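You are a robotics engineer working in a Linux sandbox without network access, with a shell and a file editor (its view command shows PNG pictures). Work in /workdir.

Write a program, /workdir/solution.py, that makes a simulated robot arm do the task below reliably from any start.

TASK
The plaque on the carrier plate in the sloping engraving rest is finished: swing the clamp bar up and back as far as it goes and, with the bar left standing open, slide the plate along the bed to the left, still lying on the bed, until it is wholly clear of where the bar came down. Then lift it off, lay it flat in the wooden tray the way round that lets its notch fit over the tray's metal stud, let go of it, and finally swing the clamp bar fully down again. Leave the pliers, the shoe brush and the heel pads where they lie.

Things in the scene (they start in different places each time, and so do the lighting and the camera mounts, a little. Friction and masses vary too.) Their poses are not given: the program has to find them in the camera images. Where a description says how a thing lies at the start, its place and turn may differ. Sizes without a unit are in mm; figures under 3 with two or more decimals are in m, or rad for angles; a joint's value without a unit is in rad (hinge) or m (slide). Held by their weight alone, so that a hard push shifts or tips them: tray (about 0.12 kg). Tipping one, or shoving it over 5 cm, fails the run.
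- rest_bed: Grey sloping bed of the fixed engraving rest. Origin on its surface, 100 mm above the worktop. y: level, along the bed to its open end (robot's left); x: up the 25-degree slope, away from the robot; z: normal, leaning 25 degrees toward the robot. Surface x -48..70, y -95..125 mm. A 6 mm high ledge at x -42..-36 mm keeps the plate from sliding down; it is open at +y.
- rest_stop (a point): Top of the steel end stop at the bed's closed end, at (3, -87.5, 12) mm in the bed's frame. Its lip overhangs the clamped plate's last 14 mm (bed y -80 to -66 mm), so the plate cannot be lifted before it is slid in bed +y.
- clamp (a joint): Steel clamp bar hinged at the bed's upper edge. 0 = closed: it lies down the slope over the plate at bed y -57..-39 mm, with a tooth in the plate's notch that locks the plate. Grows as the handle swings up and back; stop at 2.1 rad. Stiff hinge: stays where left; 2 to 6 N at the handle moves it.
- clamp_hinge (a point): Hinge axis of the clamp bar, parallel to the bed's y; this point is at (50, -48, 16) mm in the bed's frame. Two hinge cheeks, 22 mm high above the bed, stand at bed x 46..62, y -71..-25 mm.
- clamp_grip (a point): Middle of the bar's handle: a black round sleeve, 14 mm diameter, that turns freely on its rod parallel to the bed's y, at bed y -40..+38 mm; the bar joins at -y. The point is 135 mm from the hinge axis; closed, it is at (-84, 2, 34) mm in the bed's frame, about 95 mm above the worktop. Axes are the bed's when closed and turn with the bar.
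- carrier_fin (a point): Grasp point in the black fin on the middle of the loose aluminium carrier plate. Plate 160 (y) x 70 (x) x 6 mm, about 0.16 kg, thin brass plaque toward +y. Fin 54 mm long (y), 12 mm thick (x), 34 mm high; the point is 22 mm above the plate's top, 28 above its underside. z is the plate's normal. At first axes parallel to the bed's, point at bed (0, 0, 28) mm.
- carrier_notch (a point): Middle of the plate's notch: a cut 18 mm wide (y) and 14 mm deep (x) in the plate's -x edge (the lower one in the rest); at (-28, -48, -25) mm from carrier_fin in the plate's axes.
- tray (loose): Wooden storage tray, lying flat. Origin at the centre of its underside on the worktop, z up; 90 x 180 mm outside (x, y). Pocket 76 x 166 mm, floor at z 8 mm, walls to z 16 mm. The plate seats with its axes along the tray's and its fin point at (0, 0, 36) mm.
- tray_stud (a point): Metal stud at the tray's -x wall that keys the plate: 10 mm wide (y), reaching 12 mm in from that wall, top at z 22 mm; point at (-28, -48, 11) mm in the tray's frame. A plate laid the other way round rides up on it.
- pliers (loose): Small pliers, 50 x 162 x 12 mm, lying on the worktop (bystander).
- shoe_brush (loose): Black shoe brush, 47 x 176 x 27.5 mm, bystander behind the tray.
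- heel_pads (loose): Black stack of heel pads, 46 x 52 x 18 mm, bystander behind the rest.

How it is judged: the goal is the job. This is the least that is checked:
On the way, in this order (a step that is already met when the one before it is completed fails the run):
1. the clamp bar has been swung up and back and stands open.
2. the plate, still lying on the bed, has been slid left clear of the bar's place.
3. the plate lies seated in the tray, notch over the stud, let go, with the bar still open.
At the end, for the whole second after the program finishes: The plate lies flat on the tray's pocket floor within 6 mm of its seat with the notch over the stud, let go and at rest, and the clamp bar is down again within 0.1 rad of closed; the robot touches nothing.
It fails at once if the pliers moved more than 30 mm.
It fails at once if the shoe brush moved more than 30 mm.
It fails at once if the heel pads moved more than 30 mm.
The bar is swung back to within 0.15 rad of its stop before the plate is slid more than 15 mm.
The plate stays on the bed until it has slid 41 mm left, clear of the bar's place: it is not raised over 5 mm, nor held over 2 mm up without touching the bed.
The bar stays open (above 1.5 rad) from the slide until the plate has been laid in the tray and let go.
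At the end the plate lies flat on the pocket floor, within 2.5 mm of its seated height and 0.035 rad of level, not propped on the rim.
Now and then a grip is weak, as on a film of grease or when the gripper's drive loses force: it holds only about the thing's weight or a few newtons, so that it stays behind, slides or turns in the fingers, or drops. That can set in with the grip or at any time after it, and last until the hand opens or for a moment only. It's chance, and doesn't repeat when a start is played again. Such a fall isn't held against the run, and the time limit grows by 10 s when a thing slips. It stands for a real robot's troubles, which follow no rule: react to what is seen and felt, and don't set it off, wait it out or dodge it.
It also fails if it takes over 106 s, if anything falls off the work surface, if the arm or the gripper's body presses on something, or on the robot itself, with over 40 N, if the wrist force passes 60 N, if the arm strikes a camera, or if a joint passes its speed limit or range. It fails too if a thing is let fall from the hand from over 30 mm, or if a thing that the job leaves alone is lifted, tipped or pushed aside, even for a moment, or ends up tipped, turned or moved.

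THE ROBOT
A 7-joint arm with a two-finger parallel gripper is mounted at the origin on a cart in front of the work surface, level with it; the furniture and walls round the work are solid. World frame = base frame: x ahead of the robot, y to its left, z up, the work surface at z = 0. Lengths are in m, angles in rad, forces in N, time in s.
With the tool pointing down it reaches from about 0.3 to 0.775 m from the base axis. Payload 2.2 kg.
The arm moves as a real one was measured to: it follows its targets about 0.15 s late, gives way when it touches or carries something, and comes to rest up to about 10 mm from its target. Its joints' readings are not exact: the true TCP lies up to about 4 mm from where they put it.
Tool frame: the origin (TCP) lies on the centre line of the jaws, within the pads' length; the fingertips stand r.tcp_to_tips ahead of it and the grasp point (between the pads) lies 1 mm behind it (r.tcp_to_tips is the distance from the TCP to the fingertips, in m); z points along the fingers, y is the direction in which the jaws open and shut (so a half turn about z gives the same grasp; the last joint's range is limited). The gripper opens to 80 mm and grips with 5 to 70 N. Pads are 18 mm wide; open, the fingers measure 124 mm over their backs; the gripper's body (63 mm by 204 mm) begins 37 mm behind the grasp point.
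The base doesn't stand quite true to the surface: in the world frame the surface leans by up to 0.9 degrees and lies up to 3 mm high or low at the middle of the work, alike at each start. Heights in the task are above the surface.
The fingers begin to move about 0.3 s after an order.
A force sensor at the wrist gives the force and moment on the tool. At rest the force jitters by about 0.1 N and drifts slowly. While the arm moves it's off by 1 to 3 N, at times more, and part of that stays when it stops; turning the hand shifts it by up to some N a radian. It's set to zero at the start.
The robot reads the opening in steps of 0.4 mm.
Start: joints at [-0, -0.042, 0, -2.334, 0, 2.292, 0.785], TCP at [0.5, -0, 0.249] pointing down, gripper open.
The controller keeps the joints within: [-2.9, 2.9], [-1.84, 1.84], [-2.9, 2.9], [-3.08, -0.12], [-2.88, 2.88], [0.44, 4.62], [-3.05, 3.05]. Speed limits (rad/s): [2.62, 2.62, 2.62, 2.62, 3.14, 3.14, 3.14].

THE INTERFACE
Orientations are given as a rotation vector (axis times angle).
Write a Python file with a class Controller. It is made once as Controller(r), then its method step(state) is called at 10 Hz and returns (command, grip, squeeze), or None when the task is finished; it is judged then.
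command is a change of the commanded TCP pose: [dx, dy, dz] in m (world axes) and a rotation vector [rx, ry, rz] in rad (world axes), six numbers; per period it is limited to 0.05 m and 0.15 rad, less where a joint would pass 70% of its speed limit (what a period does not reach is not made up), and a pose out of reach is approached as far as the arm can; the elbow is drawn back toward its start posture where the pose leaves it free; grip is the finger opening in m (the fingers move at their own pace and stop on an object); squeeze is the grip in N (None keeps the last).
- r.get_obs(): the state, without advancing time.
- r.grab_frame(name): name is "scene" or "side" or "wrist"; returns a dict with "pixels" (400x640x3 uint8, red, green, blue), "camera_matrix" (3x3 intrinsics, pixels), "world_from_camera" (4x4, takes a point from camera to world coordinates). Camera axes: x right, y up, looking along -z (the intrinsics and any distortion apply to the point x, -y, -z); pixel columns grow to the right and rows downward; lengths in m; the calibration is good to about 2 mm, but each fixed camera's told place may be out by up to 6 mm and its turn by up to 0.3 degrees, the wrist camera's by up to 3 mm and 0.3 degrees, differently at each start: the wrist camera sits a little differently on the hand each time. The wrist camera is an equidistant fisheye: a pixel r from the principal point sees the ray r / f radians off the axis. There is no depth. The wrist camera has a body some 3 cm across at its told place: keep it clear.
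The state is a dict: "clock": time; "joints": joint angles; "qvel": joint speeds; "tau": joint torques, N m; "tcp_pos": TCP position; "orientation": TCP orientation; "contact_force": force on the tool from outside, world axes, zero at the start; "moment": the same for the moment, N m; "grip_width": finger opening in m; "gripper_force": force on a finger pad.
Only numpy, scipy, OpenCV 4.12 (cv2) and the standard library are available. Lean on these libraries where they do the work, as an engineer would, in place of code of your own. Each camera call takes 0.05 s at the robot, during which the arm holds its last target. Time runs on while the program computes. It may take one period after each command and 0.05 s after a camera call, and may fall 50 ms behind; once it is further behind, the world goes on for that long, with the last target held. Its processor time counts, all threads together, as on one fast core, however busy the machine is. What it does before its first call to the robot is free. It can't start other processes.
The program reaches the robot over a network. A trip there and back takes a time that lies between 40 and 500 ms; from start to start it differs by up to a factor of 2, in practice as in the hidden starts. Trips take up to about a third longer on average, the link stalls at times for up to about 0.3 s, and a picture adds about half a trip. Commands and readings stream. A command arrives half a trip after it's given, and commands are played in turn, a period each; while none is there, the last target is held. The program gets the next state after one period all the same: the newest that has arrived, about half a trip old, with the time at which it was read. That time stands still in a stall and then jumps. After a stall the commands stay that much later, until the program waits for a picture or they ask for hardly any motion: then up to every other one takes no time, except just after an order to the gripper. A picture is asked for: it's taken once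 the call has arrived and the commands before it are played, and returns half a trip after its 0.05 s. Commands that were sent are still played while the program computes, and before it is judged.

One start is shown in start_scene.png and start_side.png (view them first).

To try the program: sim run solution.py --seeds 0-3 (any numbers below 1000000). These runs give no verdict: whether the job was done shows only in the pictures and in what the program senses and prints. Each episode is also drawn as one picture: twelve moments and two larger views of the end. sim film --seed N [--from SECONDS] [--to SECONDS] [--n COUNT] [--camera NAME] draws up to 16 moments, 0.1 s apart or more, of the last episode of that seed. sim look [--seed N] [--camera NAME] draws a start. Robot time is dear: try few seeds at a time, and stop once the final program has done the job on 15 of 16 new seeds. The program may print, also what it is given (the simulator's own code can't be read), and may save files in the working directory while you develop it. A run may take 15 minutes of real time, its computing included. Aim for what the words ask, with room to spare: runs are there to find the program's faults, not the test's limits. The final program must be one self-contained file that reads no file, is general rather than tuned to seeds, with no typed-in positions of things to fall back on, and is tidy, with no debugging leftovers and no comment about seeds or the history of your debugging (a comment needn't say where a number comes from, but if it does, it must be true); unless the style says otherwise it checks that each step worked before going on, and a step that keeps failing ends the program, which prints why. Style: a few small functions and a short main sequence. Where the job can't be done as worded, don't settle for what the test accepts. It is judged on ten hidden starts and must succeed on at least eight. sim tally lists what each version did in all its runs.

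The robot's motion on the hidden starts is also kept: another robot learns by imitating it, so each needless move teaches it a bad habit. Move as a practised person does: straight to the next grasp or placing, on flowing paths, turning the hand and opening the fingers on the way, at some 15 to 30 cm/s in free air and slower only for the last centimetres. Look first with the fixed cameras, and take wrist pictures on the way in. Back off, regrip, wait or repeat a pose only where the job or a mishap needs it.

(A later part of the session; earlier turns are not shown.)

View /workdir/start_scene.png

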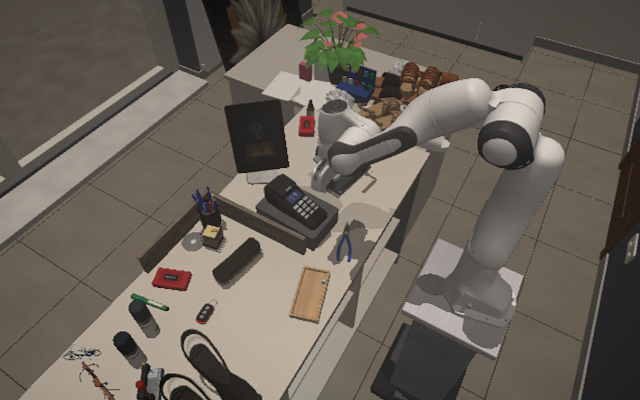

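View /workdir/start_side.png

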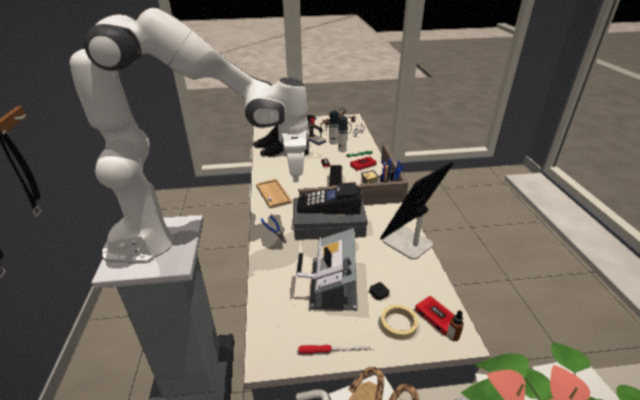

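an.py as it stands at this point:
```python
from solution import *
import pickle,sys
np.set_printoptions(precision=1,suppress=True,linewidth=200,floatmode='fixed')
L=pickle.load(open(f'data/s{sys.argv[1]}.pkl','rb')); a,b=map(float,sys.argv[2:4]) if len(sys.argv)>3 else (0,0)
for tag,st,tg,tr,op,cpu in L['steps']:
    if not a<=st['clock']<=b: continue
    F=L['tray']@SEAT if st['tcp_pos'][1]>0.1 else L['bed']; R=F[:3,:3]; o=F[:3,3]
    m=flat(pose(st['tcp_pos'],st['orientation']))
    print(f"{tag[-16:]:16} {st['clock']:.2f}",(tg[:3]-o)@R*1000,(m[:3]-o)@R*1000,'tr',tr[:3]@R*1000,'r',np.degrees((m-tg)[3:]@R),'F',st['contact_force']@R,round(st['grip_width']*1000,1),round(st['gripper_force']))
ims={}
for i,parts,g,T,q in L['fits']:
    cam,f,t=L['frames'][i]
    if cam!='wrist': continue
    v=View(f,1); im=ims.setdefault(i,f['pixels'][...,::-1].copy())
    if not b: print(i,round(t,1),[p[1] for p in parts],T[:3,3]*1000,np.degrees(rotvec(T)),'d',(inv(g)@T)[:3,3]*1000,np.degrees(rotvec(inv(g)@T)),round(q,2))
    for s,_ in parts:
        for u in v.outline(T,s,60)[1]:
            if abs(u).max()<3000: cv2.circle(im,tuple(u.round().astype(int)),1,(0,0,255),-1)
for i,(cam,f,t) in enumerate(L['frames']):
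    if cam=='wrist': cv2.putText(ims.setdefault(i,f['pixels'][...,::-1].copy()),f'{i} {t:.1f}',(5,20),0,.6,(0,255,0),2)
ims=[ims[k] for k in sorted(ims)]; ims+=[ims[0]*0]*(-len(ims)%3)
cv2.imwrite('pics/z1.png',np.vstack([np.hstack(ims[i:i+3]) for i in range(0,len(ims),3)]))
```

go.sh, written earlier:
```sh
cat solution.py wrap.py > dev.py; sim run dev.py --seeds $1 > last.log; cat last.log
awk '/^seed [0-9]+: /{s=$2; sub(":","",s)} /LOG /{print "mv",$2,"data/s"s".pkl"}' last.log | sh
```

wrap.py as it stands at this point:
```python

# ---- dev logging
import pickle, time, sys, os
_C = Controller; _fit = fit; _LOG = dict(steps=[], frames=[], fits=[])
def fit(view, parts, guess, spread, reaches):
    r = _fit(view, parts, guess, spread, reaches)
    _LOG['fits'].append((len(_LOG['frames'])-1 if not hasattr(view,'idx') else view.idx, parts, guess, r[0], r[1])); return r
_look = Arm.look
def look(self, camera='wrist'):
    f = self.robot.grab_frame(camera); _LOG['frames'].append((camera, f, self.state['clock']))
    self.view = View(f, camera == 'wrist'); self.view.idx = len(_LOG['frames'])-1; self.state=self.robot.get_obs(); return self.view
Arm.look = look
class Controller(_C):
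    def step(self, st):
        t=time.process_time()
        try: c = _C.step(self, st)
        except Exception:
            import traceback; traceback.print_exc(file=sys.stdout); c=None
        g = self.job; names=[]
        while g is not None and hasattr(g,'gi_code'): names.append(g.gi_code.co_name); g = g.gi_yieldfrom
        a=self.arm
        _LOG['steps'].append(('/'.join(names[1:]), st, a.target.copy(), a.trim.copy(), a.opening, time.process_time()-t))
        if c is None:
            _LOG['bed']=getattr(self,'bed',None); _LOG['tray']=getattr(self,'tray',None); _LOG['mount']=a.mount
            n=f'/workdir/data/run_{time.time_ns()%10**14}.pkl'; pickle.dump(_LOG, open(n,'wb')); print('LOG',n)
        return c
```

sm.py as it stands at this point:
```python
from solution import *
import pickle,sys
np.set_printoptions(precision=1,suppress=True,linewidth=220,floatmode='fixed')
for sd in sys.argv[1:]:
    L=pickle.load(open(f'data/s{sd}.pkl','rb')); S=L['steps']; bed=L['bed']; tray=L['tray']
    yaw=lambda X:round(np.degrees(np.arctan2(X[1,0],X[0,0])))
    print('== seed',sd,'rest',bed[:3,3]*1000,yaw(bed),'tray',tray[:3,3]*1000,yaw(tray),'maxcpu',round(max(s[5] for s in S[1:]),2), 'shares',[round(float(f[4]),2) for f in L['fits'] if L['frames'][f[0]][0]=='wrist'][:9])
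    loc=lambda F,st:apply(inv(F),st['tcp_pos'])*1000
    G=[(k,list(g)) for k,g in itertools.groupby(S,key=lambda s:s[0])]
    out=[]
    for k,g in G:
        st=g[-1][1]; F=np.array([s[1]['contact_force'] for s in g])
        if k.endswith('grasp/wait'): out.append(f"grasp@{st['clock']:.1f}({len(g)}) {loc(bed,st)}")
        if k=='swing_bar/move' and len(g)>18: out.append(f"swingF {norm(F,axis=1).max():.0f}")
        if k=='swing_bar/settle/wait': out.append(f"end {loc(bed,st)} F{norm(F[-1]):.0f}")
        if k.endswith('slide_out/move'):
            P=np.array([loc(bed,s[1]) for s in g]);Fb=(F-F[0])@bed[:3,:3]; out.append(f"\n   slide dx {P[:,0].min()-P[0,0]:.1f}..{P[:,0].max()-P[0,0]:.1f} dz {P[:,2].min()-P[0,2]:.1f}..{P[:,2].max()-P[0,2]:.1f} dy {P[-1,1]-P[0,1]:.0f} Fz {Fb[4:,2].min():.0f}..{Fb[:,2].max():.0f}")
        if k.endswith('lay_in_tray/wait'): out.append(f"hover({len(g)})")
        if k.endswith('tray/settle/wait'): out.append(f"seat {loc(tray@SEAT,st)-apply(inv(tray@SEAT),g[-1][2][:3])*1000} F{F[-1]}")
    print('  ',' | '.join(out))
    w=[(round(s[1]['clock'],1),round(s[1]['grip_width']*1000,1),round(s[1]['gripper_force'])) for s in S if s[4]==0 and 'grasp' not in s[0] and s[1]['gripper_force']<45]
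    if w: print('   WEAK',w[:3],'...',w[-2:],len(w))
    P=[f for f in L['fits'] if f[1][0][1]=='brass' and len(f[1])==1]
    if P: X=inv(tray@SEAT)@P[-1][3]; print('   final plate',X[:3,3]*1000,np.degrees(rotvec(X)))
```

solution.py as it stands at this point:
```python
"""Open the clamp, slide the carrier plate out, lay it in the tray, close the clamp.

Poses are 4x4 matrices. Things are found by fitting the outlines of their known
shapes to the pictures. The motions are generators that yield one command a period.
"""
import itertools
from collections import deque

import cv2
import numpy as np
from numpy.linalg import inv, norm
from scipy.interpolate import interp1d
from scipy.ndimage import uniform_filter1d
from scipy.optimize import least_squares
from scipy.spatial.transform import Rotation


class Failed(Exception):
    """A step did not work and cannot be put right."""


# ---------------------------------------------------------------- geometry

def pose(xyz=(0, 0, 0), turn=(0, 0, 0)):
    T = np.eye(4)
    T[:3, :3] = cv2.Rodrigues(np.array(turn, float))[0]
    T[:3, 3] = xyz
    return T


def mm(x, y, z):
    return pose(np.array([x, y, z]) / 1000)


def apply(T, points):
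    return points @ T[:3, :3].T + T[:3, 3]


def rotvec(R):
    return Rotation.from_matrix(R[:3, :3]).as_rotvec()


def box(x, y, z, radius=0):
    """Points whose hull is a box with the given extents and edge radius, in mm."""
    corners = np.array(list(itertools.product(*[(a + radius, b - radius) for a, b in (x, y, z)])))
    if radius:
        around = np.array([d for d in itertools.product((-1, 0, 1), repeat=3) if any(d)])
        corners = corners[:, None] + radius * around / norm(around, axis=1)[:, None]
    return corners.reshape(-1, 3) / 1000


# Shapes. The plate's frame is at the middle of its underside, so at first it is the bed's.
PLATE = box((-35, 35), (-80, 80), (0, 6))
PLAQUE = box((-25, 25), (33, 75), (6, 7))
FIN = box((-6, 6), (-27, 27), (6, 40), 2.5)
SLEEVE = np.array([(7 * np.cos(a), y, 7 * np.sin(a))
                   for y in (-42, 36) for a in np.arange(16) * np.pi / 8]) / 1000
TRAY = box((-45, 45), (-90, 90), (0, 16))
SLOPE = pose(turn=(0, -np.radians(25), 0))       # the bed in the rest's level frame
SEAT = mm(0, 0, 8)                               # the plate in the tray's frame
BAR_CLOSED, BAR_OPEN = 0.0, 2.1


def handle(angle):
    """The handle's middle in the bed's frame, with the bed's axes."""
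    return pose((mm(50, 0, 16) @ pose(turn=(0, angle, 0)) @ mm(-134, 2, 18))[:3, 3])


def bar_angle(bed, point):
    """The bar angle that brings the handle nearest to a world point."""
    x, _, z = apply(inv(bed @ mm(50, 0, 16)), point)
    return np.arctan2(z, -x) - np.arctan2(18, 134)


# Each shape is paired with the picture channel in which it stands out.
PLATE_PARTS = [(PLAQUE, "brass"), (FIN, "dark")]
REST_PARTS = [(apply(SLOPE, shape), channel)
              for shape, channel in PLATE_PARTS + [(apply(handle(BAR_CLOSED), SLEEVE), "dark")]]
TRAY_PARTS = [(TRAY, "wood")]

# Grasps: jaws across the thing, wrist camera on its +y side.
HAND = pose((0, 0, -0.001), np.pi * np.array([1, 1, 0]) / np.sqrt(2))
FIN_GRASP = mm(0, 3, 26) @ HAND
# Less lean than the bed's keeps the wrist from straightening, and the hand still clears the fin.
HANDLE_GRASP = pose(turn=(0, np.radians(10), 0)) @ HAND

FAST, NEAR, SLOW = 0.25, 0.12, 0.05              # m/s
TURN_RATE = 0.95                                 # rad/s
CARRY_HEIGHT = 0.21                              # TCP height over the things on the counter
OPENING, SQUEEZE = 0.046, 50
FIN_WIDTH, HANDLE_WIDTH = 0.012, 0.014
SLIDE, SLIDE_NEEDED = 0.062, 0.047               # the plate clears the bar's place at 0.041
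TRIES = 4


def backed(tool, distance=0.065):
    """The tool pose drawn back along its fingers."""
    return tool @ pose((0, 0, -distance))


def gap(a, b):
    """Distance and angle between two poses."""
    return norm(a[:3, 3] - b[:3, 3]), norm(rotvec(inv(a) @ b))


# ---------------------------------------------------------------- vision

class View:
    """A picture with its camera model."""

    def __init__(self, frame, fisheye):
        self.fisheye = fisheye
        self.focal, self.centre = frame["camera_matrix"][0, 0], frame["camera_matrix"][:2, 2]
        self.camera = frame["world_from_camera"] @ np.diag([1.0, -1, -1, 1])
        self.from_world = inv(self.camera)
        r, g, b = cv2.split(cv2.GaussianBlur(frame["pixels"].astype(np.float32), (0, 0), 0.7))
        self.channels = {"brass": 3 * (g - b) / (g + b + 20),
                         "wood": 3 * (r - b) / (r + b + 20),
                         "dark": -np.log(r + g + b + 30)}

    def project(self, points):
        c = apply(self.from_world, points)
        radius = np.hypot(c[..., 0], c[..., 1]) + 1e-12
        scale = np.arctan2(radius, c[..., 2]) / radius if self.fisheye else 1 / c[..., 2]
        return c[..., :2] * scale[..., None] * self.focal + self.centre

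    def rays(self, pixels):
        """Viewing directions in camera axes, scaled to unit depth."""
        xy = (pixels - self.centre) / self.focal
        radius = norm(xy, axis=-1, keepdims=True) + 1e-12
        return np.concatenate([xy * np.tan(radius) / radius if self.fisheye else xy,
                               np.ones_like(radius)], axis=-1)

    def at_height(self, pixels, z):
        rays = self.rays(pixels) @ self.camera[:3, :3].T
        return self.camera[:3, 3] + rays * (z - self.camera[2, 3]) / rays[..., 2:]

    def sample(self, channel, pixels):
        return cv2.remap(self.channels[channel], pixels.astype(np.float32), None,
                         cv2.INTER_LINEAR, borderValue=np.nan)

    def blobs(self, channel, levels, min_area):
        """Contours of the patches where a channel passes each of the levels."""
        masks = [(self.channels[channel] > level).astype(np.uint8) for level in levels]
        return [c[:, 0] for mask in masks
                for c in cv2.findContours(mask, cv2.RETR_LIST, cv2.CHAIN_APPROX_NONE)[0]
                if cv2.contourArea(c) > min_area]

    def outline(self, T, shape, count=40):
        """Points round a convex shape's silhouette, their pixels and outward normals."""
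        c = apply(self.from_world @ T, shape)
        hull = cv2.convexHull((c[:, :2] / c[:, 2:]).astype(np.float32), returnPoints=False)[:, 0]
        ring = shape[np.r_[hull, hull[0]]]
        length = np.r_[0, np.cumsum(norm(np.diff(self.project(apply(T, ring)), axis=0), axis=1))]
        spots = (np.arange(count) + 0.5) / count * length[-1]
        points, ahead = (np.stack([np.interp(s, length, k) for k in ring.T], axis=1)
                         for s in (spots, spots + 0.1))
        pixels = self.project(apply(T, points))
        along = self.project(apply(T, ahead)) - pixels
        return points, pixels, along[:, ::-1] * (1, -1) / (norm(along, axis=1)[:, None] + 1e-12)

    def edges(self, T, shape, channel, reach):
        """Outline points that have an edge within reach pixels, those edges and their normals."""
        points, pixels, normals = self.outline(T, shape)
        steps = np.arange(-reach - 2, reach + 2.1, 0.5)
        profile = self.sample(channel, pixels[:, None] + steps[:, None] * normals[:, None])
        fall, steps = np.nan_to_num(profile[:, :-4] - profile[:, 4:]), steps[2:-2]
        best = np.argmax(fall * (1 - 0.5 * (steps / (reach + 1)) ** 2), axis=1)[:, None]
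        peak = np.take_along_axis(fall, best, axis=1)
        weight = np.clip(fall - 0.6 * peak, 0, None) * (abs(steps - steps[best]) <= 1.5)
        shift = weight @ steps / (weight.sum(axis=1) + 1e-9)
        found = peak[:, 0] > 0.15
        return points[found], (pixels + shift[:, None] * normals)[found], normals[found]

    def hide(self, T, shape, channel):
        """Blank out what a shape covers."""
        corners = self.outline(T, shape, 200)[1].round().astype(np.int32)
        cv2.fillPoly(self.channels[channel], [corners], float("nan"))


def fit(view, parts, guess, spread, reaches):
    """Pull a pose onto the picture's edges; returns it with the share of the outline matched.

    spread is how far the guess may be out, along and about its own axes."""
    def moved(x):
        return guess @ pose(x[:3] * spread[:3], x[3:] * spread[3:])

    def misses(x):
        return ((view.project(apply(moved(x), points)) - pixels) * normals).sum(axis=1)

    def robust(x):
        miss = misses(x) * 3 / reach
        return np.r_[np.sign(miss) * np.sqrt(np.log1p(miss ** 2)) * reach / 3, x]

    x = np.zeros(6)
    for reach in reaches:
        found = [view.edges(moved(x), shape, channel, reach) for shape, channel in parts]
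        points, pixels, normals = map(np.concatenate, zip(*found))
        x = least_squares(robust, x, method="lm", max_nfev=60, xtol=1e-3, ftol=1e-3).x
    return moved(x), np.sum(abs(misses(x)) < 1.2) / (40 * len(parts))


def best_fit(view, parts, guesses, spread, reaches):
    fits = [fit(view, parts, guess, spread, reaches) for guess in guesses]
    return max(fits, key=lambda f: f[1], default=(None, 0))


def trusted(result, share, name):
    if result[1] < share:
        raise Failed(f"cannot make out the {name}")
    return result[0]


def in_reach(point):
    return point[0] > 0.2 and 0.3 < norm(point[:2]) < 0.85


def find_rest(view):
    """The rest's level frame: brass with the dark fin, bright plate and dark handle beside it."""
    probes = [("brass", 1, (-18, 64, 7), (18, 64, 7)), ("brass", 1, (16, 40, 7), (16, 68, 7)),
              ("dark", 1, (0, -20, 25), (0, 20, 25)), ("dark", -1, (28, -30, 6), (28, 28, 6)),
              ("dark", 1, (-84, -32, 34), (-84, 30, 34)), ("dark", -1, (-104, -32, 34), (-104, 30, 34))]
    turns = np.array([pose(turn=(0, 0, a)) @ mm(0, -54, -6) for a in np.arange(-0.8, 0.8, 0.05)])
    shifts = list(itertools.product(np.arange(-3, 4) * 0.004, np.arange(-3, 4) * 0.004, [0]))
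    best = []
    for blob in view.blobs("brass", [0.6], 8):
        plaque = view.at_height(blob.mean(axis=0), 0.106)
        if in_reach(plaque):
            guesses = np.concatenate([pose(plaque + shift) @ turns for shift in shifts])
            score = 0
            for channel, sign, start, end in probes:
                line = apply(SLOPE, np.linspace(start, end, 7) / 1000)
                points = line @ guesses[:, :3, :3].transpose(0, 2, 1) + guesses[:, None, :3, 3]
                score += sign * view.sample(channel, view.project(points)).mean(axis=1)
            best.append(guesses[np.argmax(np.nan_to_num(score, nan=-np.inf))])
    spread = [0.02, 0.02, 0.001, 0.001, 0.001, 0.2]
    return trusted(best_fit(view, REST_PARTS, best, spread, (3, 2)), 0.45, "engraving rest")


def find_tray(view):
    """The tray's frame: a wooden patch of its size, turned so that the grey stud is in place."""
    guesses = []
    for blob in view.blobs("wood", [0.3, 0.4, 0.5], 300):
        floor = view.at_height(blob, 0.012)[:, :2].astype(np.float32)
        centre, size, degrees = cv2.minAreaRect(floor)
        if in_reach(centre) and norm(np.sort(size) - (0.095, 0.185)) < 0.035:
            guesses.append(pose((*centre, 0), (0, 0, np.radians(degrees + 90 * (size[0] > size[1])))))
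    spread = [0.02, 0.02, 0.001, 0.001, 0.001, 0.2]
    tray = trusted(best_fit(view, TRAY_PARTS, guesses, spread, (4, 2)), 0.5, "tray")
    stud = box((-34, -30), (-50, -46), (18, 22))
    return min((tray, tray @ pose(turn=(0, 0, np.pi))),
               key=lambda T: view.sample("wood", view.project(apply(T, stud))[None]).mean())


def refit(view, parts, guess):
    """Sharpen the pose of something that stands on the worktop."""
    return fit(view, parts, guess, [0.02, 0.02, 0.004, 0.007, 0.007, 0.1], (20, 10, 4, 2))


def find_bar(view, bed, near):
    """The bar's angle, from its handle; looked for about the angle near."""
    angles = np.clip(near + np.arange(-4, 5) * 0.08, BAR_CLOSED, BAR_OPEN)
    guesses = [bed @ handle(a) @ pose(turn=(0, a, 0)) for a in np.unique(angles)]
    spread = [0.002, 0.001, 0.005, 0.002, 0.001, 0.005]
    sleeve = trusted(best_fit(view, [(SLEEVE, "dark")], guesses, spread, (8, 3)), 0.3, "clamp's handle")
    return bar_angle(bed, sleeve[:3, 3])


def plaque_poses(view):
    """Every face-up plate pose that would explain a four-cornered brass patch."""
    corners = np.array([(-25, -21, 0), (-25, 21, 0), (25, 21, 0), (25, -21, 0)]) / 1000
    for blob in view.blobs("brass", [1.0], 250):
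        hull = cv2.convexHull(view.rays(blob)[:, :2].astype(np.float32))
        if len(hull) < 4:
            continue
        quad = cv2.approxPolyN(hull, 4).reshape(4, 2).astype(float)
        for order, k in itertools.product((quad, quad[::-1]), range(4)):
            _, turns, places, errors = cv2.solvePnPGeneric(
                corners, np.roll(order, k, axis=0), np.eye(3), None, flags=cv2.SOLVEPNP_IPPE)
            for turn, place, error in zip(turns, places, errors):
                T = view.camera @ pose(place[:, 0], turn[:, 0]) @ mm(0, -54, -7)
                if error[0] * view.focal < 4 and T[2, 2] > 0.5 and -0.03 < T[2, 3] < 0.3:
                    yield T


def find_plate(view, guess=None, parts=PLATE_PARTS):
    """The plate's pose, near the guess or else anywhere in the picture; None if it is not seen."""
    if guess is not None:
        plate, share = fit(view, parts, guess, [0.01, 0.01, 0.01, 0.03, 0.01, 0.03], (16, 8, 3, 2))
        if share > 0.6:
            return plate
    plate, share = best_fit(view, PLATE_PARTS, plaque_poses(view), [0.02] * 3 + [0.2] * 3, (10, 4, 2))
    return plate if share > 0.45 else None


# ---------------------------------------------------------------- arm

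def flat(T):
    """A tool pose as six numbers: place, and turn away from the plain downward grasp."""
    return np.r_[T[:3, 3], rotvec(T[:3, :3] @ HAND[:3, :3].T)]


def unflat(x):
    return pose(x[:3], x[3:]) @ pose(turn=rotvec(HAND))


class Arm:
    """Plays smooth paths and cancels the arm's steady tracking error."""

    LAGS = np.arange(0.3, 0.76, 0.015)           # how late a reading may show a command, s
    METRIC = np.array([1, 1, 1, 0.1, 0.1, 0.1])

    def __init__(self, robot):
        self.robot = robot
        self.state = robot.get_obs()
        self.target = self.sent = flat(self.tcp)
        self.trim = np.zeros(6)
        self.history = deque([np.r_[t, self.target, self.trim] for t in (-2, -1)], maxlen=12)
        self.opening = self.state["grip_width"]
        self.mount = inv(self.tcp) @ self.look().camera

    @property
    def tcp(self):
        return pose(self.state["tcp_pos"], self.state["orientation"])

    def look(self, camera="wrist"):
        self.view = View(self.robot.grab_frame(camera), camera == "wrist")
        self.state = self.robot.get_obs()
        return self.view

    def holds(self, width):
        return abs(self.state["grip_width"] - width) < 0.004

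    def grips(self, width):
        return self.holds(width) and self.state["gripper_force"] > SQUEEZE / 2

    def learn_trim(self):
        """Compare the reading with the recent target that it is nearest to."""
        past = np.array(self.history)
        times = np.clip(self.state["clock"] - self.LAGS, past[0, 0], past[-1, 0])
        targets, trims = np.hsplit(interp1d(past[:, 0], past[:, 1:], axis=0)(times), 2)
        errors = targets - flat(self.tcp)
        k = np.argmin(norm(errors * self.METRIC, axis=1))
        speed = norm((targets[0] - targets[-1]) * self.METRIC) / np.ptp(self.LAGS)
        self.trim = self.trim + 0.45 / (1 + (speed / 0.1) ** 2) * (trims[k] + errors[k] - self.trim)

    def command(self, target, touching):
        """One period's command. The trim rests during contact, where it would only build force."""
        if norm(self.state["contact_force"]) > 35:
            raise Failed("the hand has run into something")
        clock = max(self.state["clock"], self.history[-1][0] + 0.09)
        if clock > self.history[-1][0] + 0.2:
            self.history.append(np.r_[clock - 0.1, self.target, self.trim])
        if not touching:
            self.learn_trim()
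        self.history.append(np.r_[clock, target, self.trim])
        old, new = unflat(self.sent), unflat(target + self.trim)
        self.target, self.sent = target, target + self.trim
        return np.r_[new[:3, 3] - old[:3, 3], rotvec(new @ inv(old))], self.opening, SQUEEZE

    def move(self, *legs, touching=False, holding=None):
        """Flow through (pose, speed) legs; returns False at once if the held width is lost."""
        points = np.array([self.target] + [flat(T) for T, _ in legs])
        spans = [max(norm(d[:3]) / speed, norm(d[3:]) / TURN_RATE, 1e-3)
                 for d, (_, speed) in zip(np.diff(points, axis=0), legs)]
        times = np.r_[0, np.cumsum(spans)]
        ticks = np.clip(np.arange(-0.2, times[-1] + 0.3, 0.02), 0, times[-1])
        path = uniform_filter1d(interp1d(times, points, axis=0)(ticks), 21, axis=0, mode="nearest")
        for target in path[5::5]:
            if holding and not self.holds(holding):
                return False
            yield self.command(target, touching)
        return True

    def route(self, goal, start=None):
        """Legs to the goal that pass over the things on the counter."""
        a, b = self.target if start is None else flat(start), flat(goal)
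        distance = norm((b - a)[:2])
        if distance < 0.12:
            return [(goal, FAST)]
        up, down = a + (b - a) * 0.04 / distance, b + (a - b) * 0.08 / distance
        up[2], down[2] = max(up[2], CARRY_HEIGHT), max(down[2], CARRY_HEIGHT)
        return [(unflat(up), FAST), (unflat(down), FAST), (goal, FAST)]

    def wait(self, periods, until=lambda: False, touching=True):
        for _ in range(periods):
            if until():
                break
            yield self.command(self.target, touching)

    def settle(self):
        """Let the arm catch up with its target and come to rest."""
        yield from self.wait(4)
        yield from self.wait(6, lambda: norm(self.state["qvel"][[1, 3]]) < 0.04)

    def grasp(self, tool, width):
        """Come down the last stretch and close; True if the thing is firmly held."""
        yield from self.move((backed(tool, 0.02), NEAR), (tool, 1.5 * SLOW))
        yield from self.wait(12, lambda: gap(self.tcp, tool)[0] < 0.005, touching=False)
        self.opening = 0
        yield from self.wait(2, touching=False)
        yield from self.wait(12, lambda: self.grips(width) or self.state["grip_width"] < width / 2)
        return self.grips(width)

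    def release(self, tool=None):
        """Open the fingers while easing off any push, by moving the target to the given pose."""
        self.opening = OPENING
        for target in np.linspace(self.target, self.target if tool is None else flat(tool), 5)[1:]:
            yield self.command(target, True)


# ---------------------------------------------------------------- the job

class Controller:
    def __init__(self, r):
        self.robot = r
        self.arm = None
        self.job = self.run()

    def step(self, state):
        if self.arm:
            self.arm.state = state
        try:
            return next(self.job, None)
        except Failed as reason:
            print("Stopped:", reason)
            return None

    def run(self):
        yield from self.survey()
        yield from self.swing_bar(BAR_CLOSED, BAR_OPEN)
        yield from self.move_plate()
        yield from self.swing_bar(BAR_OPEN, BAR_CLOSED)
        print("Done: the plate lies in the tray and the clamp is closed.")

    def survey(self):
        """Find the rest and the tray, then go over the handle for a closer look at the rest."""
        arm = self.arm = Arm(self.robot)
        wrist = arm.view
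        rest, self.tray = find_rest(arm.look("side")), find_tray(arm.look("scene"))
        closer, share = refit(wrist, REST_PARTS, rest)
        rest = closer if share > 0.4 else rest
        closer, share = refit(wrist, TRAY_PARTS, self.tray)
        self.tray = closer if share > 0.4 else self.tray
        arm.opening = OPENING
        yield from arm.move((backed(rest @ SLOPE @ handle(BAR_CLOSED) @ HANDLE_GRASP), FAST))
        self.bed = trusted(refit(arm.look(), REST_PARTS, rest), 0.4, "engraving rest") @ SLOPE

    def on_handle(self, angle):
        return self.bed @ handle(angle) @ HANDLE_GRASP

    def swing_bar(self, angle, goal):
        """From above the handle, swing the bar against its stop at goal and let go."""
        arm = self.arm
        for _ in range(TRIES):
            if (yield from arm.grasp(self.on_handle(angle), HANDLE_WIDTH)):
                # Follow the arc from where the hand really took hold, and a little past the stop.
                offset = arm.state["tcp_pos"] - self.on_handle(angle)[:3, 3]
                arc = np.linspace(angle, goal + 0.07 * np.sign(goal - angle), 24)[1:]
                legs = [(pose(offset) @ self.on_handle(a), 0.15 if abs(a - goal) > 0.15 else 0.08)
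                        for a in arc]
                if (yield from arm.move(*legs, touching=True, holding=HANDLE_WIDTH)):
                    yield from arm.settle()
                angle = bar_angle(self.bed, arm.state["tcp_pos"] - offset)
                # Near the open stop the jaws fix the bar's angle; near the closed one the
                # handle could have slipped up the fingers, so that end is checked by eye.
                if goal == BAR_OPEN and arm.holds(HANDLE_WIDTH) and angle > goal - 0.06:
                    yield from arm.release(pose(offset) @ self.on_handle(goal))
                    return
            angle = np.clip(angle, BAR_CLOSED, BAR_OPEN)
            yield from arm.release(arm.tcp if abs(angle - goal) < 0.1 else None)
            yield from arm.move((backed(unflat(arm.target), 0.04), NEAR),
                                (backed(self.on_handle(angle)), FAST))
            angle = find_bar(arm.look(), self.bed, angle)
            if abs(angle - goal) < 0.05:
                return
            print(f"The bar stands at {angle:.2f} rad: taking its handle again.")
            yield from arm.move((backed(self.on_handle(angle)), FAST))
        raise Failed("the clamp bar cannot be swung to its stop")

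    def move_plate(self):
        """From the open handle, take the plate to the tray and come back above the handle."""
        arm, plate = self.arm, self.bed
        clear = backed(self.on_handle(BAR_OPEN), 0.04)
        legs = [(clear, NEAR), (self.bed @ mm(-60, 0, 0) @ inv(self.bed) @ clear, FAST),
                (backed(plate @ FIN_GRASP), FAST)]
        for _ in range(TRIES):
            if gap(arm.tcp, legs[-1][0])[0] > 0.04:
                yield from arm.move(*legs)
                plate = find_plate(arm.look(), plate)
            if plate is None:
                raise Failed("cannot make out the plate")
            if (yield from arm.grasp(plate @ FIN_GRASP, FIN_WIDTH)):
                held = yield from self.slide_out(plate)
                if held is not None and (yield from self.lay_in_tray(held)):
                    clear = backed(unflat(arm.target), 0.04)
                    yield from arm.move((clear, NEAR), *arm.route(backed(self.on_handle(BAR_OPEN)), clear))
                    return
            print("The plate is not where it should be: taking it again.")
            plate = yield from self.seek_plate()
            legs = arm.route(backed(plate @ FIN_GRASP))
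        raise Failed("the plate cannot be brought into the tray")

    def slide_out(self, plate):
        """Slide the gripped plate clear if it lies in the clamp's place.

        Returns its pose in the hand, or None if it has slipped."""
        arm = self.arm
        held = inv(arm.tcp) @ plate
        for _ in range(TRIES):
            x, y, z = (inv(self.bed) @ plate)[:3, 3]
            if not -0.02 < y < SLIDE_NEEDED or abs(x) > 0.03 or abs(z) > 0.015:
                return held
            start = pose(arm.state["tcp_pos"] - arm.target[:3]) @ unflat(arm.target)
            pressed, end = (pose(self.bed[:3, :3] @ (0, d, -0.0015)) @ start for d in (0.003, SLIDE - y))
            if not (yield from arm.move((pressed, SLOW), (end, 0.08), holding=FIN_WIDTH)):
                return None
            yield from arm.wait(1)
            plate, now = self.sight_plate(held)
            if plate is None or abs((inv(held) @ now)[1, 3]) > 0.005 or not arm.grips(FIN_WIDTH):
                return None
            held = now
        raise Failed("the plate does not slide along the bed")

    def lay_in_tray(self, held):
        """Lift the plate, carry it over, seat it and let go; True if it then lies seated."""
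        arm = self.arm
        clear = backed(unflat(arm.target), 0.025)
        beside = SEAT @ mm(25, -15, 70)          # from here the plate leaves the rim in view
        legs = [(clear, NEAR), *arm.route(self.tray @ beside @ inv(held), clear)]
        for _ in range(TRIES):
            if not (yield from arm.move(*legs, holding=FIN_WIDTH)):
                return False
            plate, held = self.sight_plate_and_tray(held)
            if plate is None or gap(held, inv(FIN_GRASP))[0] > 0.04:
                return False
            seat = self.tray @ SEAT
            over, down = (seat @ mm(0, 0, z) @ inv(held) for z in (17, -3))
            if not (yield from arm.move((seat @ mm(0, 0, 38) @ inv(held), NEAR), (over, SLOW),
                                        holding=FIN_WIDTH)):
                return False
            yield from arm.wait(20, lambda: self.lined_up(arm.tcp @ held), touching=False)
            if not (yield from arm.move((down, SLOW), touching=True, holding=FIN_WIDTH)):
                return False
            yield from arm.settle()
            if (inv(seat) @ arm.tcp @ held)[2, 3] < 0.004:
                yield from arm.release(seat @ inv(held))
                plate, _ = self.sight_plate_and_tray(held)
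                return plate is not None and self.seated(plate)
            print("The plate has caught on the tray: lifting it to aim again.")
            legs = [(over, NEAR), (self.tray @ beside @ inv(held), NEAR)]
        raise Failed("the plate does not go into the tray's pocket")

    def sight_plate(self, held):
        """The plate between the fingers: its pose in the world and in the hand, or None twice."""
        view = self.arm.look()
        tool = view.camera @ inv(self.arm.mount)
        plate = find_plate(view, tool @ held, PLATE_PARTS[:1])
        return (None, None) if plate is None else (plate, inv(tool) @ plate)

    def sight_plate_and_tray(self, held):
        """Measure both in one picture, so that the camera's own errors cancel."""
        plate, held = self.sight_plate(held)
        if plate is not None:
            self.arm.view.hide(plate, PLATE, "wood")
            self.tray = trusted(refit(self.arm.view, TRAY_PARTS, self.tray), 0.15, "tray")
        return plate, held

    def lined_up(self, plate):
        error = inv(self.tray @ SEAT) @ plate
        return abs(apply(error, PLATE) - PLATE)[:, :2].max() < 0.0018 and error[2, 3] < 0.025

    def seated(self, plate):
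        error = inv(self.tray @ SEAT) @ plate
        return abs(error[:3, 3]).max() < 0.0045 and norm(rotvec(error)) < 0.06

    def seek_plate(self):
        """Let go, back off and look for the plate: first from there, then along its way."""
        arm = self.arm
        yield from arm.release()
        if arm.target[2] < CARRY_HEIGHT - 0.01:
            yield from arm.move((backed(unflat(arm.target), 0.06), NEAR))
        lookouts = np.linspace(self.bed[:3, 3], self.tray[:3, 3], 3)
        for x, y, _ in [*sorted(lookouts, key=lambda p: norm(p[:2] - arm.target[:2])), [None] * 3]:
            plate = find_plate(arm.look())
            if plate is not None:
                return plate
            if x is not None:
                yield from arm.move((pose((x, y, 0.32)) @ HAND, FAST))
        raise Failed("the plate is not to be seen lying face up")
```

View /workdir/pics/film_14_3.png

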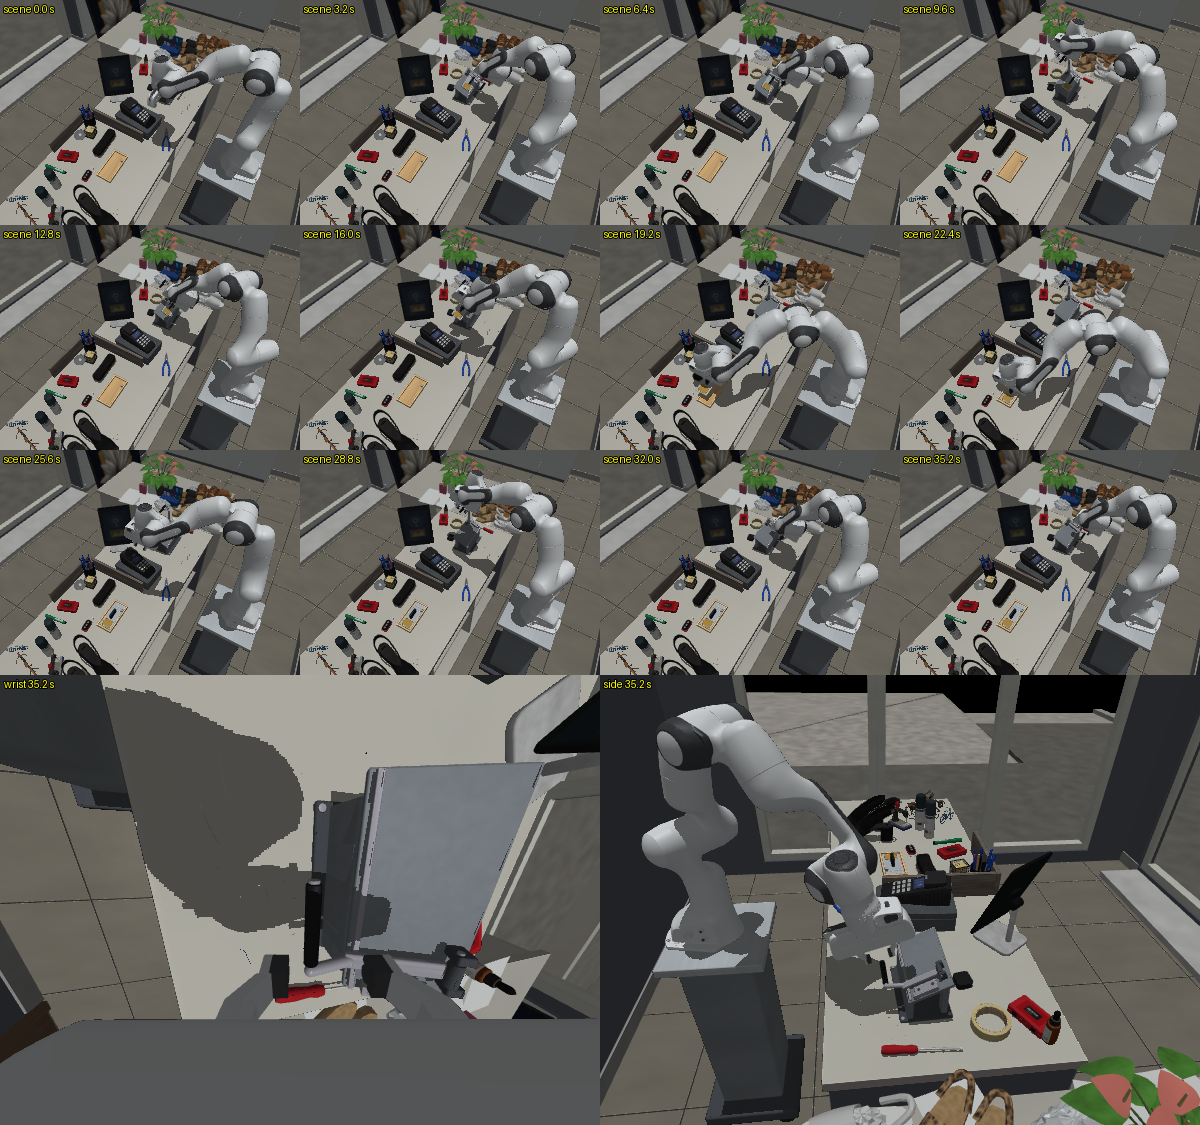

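```bash
cd /workdir; python3 - <<'E'
s=open('solution.py').read()
def rep(a,b):
    global s
    assert s.count(a)==1,a
    s=s.replace(a,b)
rep("FIN_GRASP = mm(0, 3, 26)","FIN_GRASP = mm(0, 4, 25)")
a=s.index('def refit'); b=s.index('def find_bar')
s=s[:a]+'''def refit(view, parts, guess):
    """Sharpen the pose of something that stands on the worktop, searching wider if need be."""
    spread = [0.02, 0.02, 0.004, 0.007, 0.007, 0.1]
    result = fit(view, parts, guess, spread, (20, 10, 4, 2))
    if result[1] > 0.45:
        return result
    around = [guess @ pose((0.015 * x, 0.015 * y, 0), (0, 0, 0.12 * a))
              for x, y, a in itertools.product((-1, 0, 1), repeat=3)]
    return best_fit(view, parts, around, spread, (20, 10, 4, 2))


'''+s[b:]
rep("np.arange(-4, 5) * 0.08","np.arange(-6, 7) * 0.08")
rep('''(8, 3)), 0.3, "clamp's handle")''','''(8, 3)), 0.45, "handle")''')
rep("if share > 0.6:","if share > 0.8:")
rep('''        self.mount = inv(self.tcp) @ self.look().camera
''','''        self.view = None                         # the latest picture
''')
rep('''        yield from self.wait(12, lambda: gap(self.tcp, tool)[0] < 0.005, touching=False)
        self.opening = 0
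        yield from self.wait(2, touching=False)
        yield from self.wait(12, lambda: self.grips(width) or self.state["grip_width"] < width / 2)
''','''        self.opening = 0
        yield from self.wait(5, touching=False)
        yield from self.wait(15, lambda: self.state["grip_width"] < width + 0.003)
        yield from self.wait(2, lambda: self.grips(width))
''')
a=s.index('class Controller'); 
s=s[:a]+'''class Controller:
    def __init__(self, r):
        self.arm = Arm(r)
        self.bed = self.tray = self.mount = None
        self.job = self.run()

    def step(self, state):
        self.arm.state = state
        try:
            return next(self.job, None)
        except Failed as reason:
            print("Stopped:", reason)
            return None

    def run(self):
        yield from self.survey()
        yield from self.swing_bar(BAR_CLOSED, BAR_OPEN)
        yield from self.move_plate()
        yield from self.arm.travel(backed(self.on_handle(BAR_OPEN)), 0.04)
        yield from self.swing_bar(BAR_OPEN, BAR_CLOSED)
        print("Done: the plate lies in the tray and the clamp is closed.")

    def survey(self):
        """Find the rest and the tray, then go over the handle for a closer look at the rest."""
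        arm = self.arm
        rest, tray = find_rest(arm.look("side")), find_tray(arm.look("scene"))
        self.mount = inv(arm.tcp) @ arm.look().camera
        closer, share = refit(arm.view, REST_PARTS, rest)
        rest = closer if share > 0.5 else rest
        closer, share = refit(arm.view, TRAY_PARTS, tray)
        self.tray = closer if share > 0.5 else tray
        arm.opening = OPENING
        yield from arm.move((backed(rest @ SLOPE @ handle(BAR_CLOSED) @ HANDLE_GRASP), FAST))
        self.bed = trusted(refit(arm.look(), REST_PARTS, rest), 0.45, "engraving rest") @ SLOPE

    def on_handle(self, angle):
        return self.bed @ handle(angle) @ HANDLE_GRASP

    def swing_bar(self, angle, goal):
        """From above the handle, swing the bar against its stop at goal and let go."""
        arm = self.arm
        for _ in range(TRIES):
            if (yield from arm.grasp(self.on_handle(angle), HANDLE_WIDTH)):
                angle = yield from self.follow_arc(angle, goal)
            # Near the open stop the jaws fix the bar's angle. Near the closed one the
            # handle could have slipped up the fingers, so that end is checked by eye.
            felt_open = goal == BAR_OPEN and angle > goal - 0.05 and arm.holds(HANDLE_WIDTH)
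            yield from arm.release(arm.tcp if abs(angle - goal) < 0.05 else None)
            if felt_open:
                return
            yield from arm.travel(backed(self.on_handle(angle)), 0.04)
            angle = find_bar(arm.look(), self.bed, angle)
            if abs(angle - goal) < 0.05:
                return
            print(f"The bar stands at {angle:.2f} rad: taking its handle again.")
            yield from arm.move((backed(self.on_handle(angle), 0.05), NEAR))
        raise Failed("the clamp bar cannot be swung to its stop")

    def follow_arc(self, angle, goal):
        """Lead the gripped handle round and a little past the stop; returns the angle reached."""
        arm = self.arm
        offset = arm.state["tcp_pos"] - self.on_handle(angle)[:3, 3]
        arc = np.linspace(angle, goal + 0.06 * np.sign(goal - angle), 24)[1:]
        legs = [(pose(offset) @ self.on_handle(a), 0.15 if abs(a - goal) > 0.15 else 0.07) for a in arc]
        if (yield from arm.move(*legs, touching=True, holding=HANDLE_WIDTH)):
            yield from arm.settle()
        return np.clip(bar_angle(self.bed, arm.state["tcp_pos"] - offset), BAR_CLOSED, BAR_OPEN)

    def move_plate(self):
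        """From the open handle, go down to the plate and bring it into the tray."""
        arm, plate = self.arm, self.bed
        above = backed(self.on_handle(BAR_OPEN), 0.04)
        past = pose(-0.06 * self.bed[:3, 0]) @ above
        yield from arm.move((above, NEAR), (past, FAST), (backed(plate @ FIN_GRASP), FAST))
        plate = find_plate(arm.look(), plate)
        for _ in range(TRIES):
            if plate is not None and (yield from arm.grasp(plate @ FIN_GRASP, FIN_WIDTH)):
                held = yield from self.slide_out(plate)
                if held is not None and (yield from self.lay_in_tray(held)):
                    return
            print("The plate is not where it should be: looking for it.")
            plate = yield from self.seek_plate()
            if self.seated(plate):
                return
            if gap(arm.tcp, backed(plate @ FIN_GRASP)) > 0.04:
                yield from arm.travel(backed(plate @ FIN_GRASP))
                plate = find_plate(arm.look(), plate)
        raise Failed("the plate cannot be brought into the tray")

    def slide_out(self, plate):
        """Slide the gripped plate along the bed if it lies in the clamp's place.

        Returns its pose in the hand once it is clear, or None if it has slipped."""
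        arm = self.arm
        held = inv(arm.tcp) @ plate
        for _ in range(TRIES):
            x, y, z = (inv(self.bed) @ plate)[:3, 3]
            if not -0.02 < y < SLIDE_NEEDED or abs(x) > 0.03 or abs(z) > 0.015:
                return held
            start = pose(arm.state["tcp_pos"] - arm.target[:3]) @ unflat(arm.target)
            pressed, end = (pose(self.bed[:3, :3] @ (0, d, -0.0015)) @ start for d in (0.003, SLIDE - y))
            if not (yield from arm.move((pressed, SLOW), (end, 0.08), holding=FIN_WIDTH)):
                return None
            yield from arm.wait(1)
            plate, now = self.sight_plate(held)
            if plate is None or abs((inv(held) @ now)[1, 3]) > 0.005 or not arm.grips(FIN_WIDTH):
                return None
            held = now
        raise Failed("the plate does not slide along the bed")

    def lay_in_tray(self, held):
        """Lift the plate, carry it over, seat it and let go; True if it then lies seated."""
        arm = self.arm
        beside = SEAT @ mm(25, -15, 70)          # from here the plate leaves the tray's rim in view
        for _ in range(TRIES):
            if not (yield from arm.travel(self.tray @ beside @ inv(held), 0.025, holding=FIN_WIDTH)):
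                return False
            plate, held = self.sight_plate_and_tray(held)
            if plate is None or not (yield from self.lower_plate(held)):
                return False
            if (inv(self.tray @ SEAT) @ arm.tcp @ held)[2, 3] < 0.004:
                yield from arm.release(self.tray @ SEAT @ inv(held))
                plate, _ = self.sight_plate_and_tray(held)
                return plate is not None and self.seated(plate)
            print("The plate has caught on the tray: lifting it to aim again.")
        raise Failed("the plate does not go into the tray's pocket")

    def lower_plate(self, held):
        """Line the plate up just over the rim and press it down lightly; False if it is lost."""
        arm = self.arm
        high, over, down = (self.tray @ SEAT @ mm(0, 0, z) @ inv(held) for z in (36, 13, -4))
        if not (yield from arm.move((high, NEAR), (over, SLOW), holding=FIN_WIDTH)):
            return False
        yield from arm.wait(20, lambda: self.lined_up(arm.tcp @ held), touching=False)
        if not (yield from arm.move((down, SLOW), touching=True, holding=FIN_WIDTH)):
            return False
        yield from arm.settle()
        return True

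    def sight_plate(self, held):
        """The plate between the fingers: its pose in the world and in the hand, or None twice."""
        view = self.arm.look()
        tool = view.camera @ inv(self.mount)
        plate = find_plate(view, tool @ held, PLATE_PARTS[:1])
        if plate is None or gap(plate @ FIN_GRASP, tool) > 0.04:
            return None, None
        return plate, inv(tool) @ plate

    def sight_plate_and_tray(self, held):
        """Measure both in one picture, so that the camera's own errors cancel."""
        plate, held = self.sight_plate(held)
        if plate is not None:
            self.arm.view.hide(plate, PLATE, "wood")
            self.tray = trusted(refit(self.arm.view, TRAY_PARTS, self.tray), 0.25, "tray")
        return plate, held

    def lined_up(self, plate):
        error = inv(self.tray @ SEAT) @ plate
        return abs(apply(error, PLATE) - PLATE)[:, :2].max() < 0.0018 and error[2, 3] < 0.02

    def seated(self, plate):
        error = inv(self.tray @ SEAT) @ plate
        return abs(error[:2, 3]).max() < 0.0045 and error[2, 3] < 0.003 and norm(rotvec(error)) < 0.05

    def seek_plate(self):
        """Let go, back off and look for the plate: first from there, then along its way."""
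        arm = self.arm
        yield from arm.release()
        if arm.target[2] < CARRY_HEIGHT - 0.01:
            yield from arm.move((backed(unflat(arm.target), 0.06), NEAR))
        lookouts = list(np.linspace(self.bed[:2, 3], self.tray[:2, 3], 4)[1:])
        lookouts.sort(key=lambda place: norm(place - arm.target[:2]))
        while (plate := find_plate(arm.look())) is None:
            if not lookouts:
                raise Failed("the plate is not to be seen lying face up")
            yield from arm.move((pose((*lookouts.pop(0), 0.32)) @ HAND, FAST))
        return plate
'''
a=s.index('    def route('); b=s.index('    def wait(')
s=s[:a]+'''    def travel(self, goal, back_off=0, holding=None):
        """Draw back along the fingers, then pass over the things on the counter to the goal."""
        clear = backed(unflat(self.target), back_off)
        a, b = flat(clear), flat(goal)
        distance = norm((b - a)[:2])
        over = [a + (b - a) * 0.04 / distance, b + (a - b) * 0.08 / distance] if distance > 0.12 else []
        for point in over:
            point[2] = max(point[2], CARRY_HEIGHT)
        legs = [(clear, NEAR), *[(unflat(point), FAST) for point in over], (goal, FAST)]
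        return (yield from self.move(*legs, holding=holding))

'''+s[b:]
rep('''    """Distance and angle between two poses."""
    return norm(a[:3, 3] - b[:3, 3]), norm(rotvec(inv(a) @ b))''','''    return norm(a[:3, 3] - b[:3, 3])''')
open('solution.py','w').write(s)
s=open('wrap.py').read()
rep("_LOG['mount']=a.mount","_LOG['mount']=self.mount")
rep("        a=self.arm\n","""        a=self.arm; tag='/'.join(names[1:])
        if not hasattr(self,'inj'): self.inj=[list(x) for x in INJECT]; self.forced=0
        if self.inj and self.inj[0][0] in tag:
            self.inj[0][1]-=1
            if self.inj[0][1]<=0: print('INJECT',self.inj.pop(0),round(st['clock'],1)); self.forced=5
        if self.forced and c is not None: self.forced-=1; c=(c[0],max(c[1],0.024),c[2])
""")
open('wrap.py','w').write(s)
E
sed -i 's/^cat solution.py wrap.py > dev.py;/cat solution.py wrap.py > dev.py; echo "INJECT=[$2]" >> dev.py;/' go.sh
sed -i "s/k=='swing_bar\/move'/k=='swing_bar\/follow_arc\/move'/; s/k=='swing_bar\/settle\/wait'/k.endswith('arc\/settle\/wait')/; s/lay_in_tray\/wait/lower_plate\/wait/; s/tray\/settle\/wait/lower_plate\/settle\/wait/" sm.py
sh go.sh 10 "('follow_arc',2),('slide_out',1),('lay_in_tray/travel',4),('follow_arc',10)"; python3 sm.py 10; python3 an.py 10 >/dev/null
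```

View /workdir/pics/z1.png

```text
seed 10: ran (1.64 s)
  peaks (forces smoothed over 0.04 s; joint_speed as a share of its limit): {'wrist_N': 0.03, 'joint_speed': 0.0}
  printed:
    Stopped: cannot make out the engraving rest
    LOG /workdir/data/run_14086303377702.pkl
1 run
Traceback (most recent call last):
  File "/workdir/sm.py", line 7, in <module>
    print('== seed',sd,'rest',bed[:3,3]*1000,yaw(bed),'tray',tray[:3,3]*1000,yaw(tray),'maxcpu',round(max(s[5] for s in S[1:]),2), 'shares',[round(float(f[4]),2) for f in L['fits'] if L['frames'][f[0]][0]=='wrist'][:9])
                              ~~~^^^^^^
TypeError: 'NoneType' object is not subscriptable
Traceback (most recent call last):
  File "/workdir/an.py", line 7, in <module>
    F=L['tray']@SEAT if st['tcp_pos'][1]>0.1 else L['bed']; R=F[:3,:3]; o=F[:3,3]
                                                              ~^^^^^^^
TypeError: 'NoneType' object is not subscriptable
```

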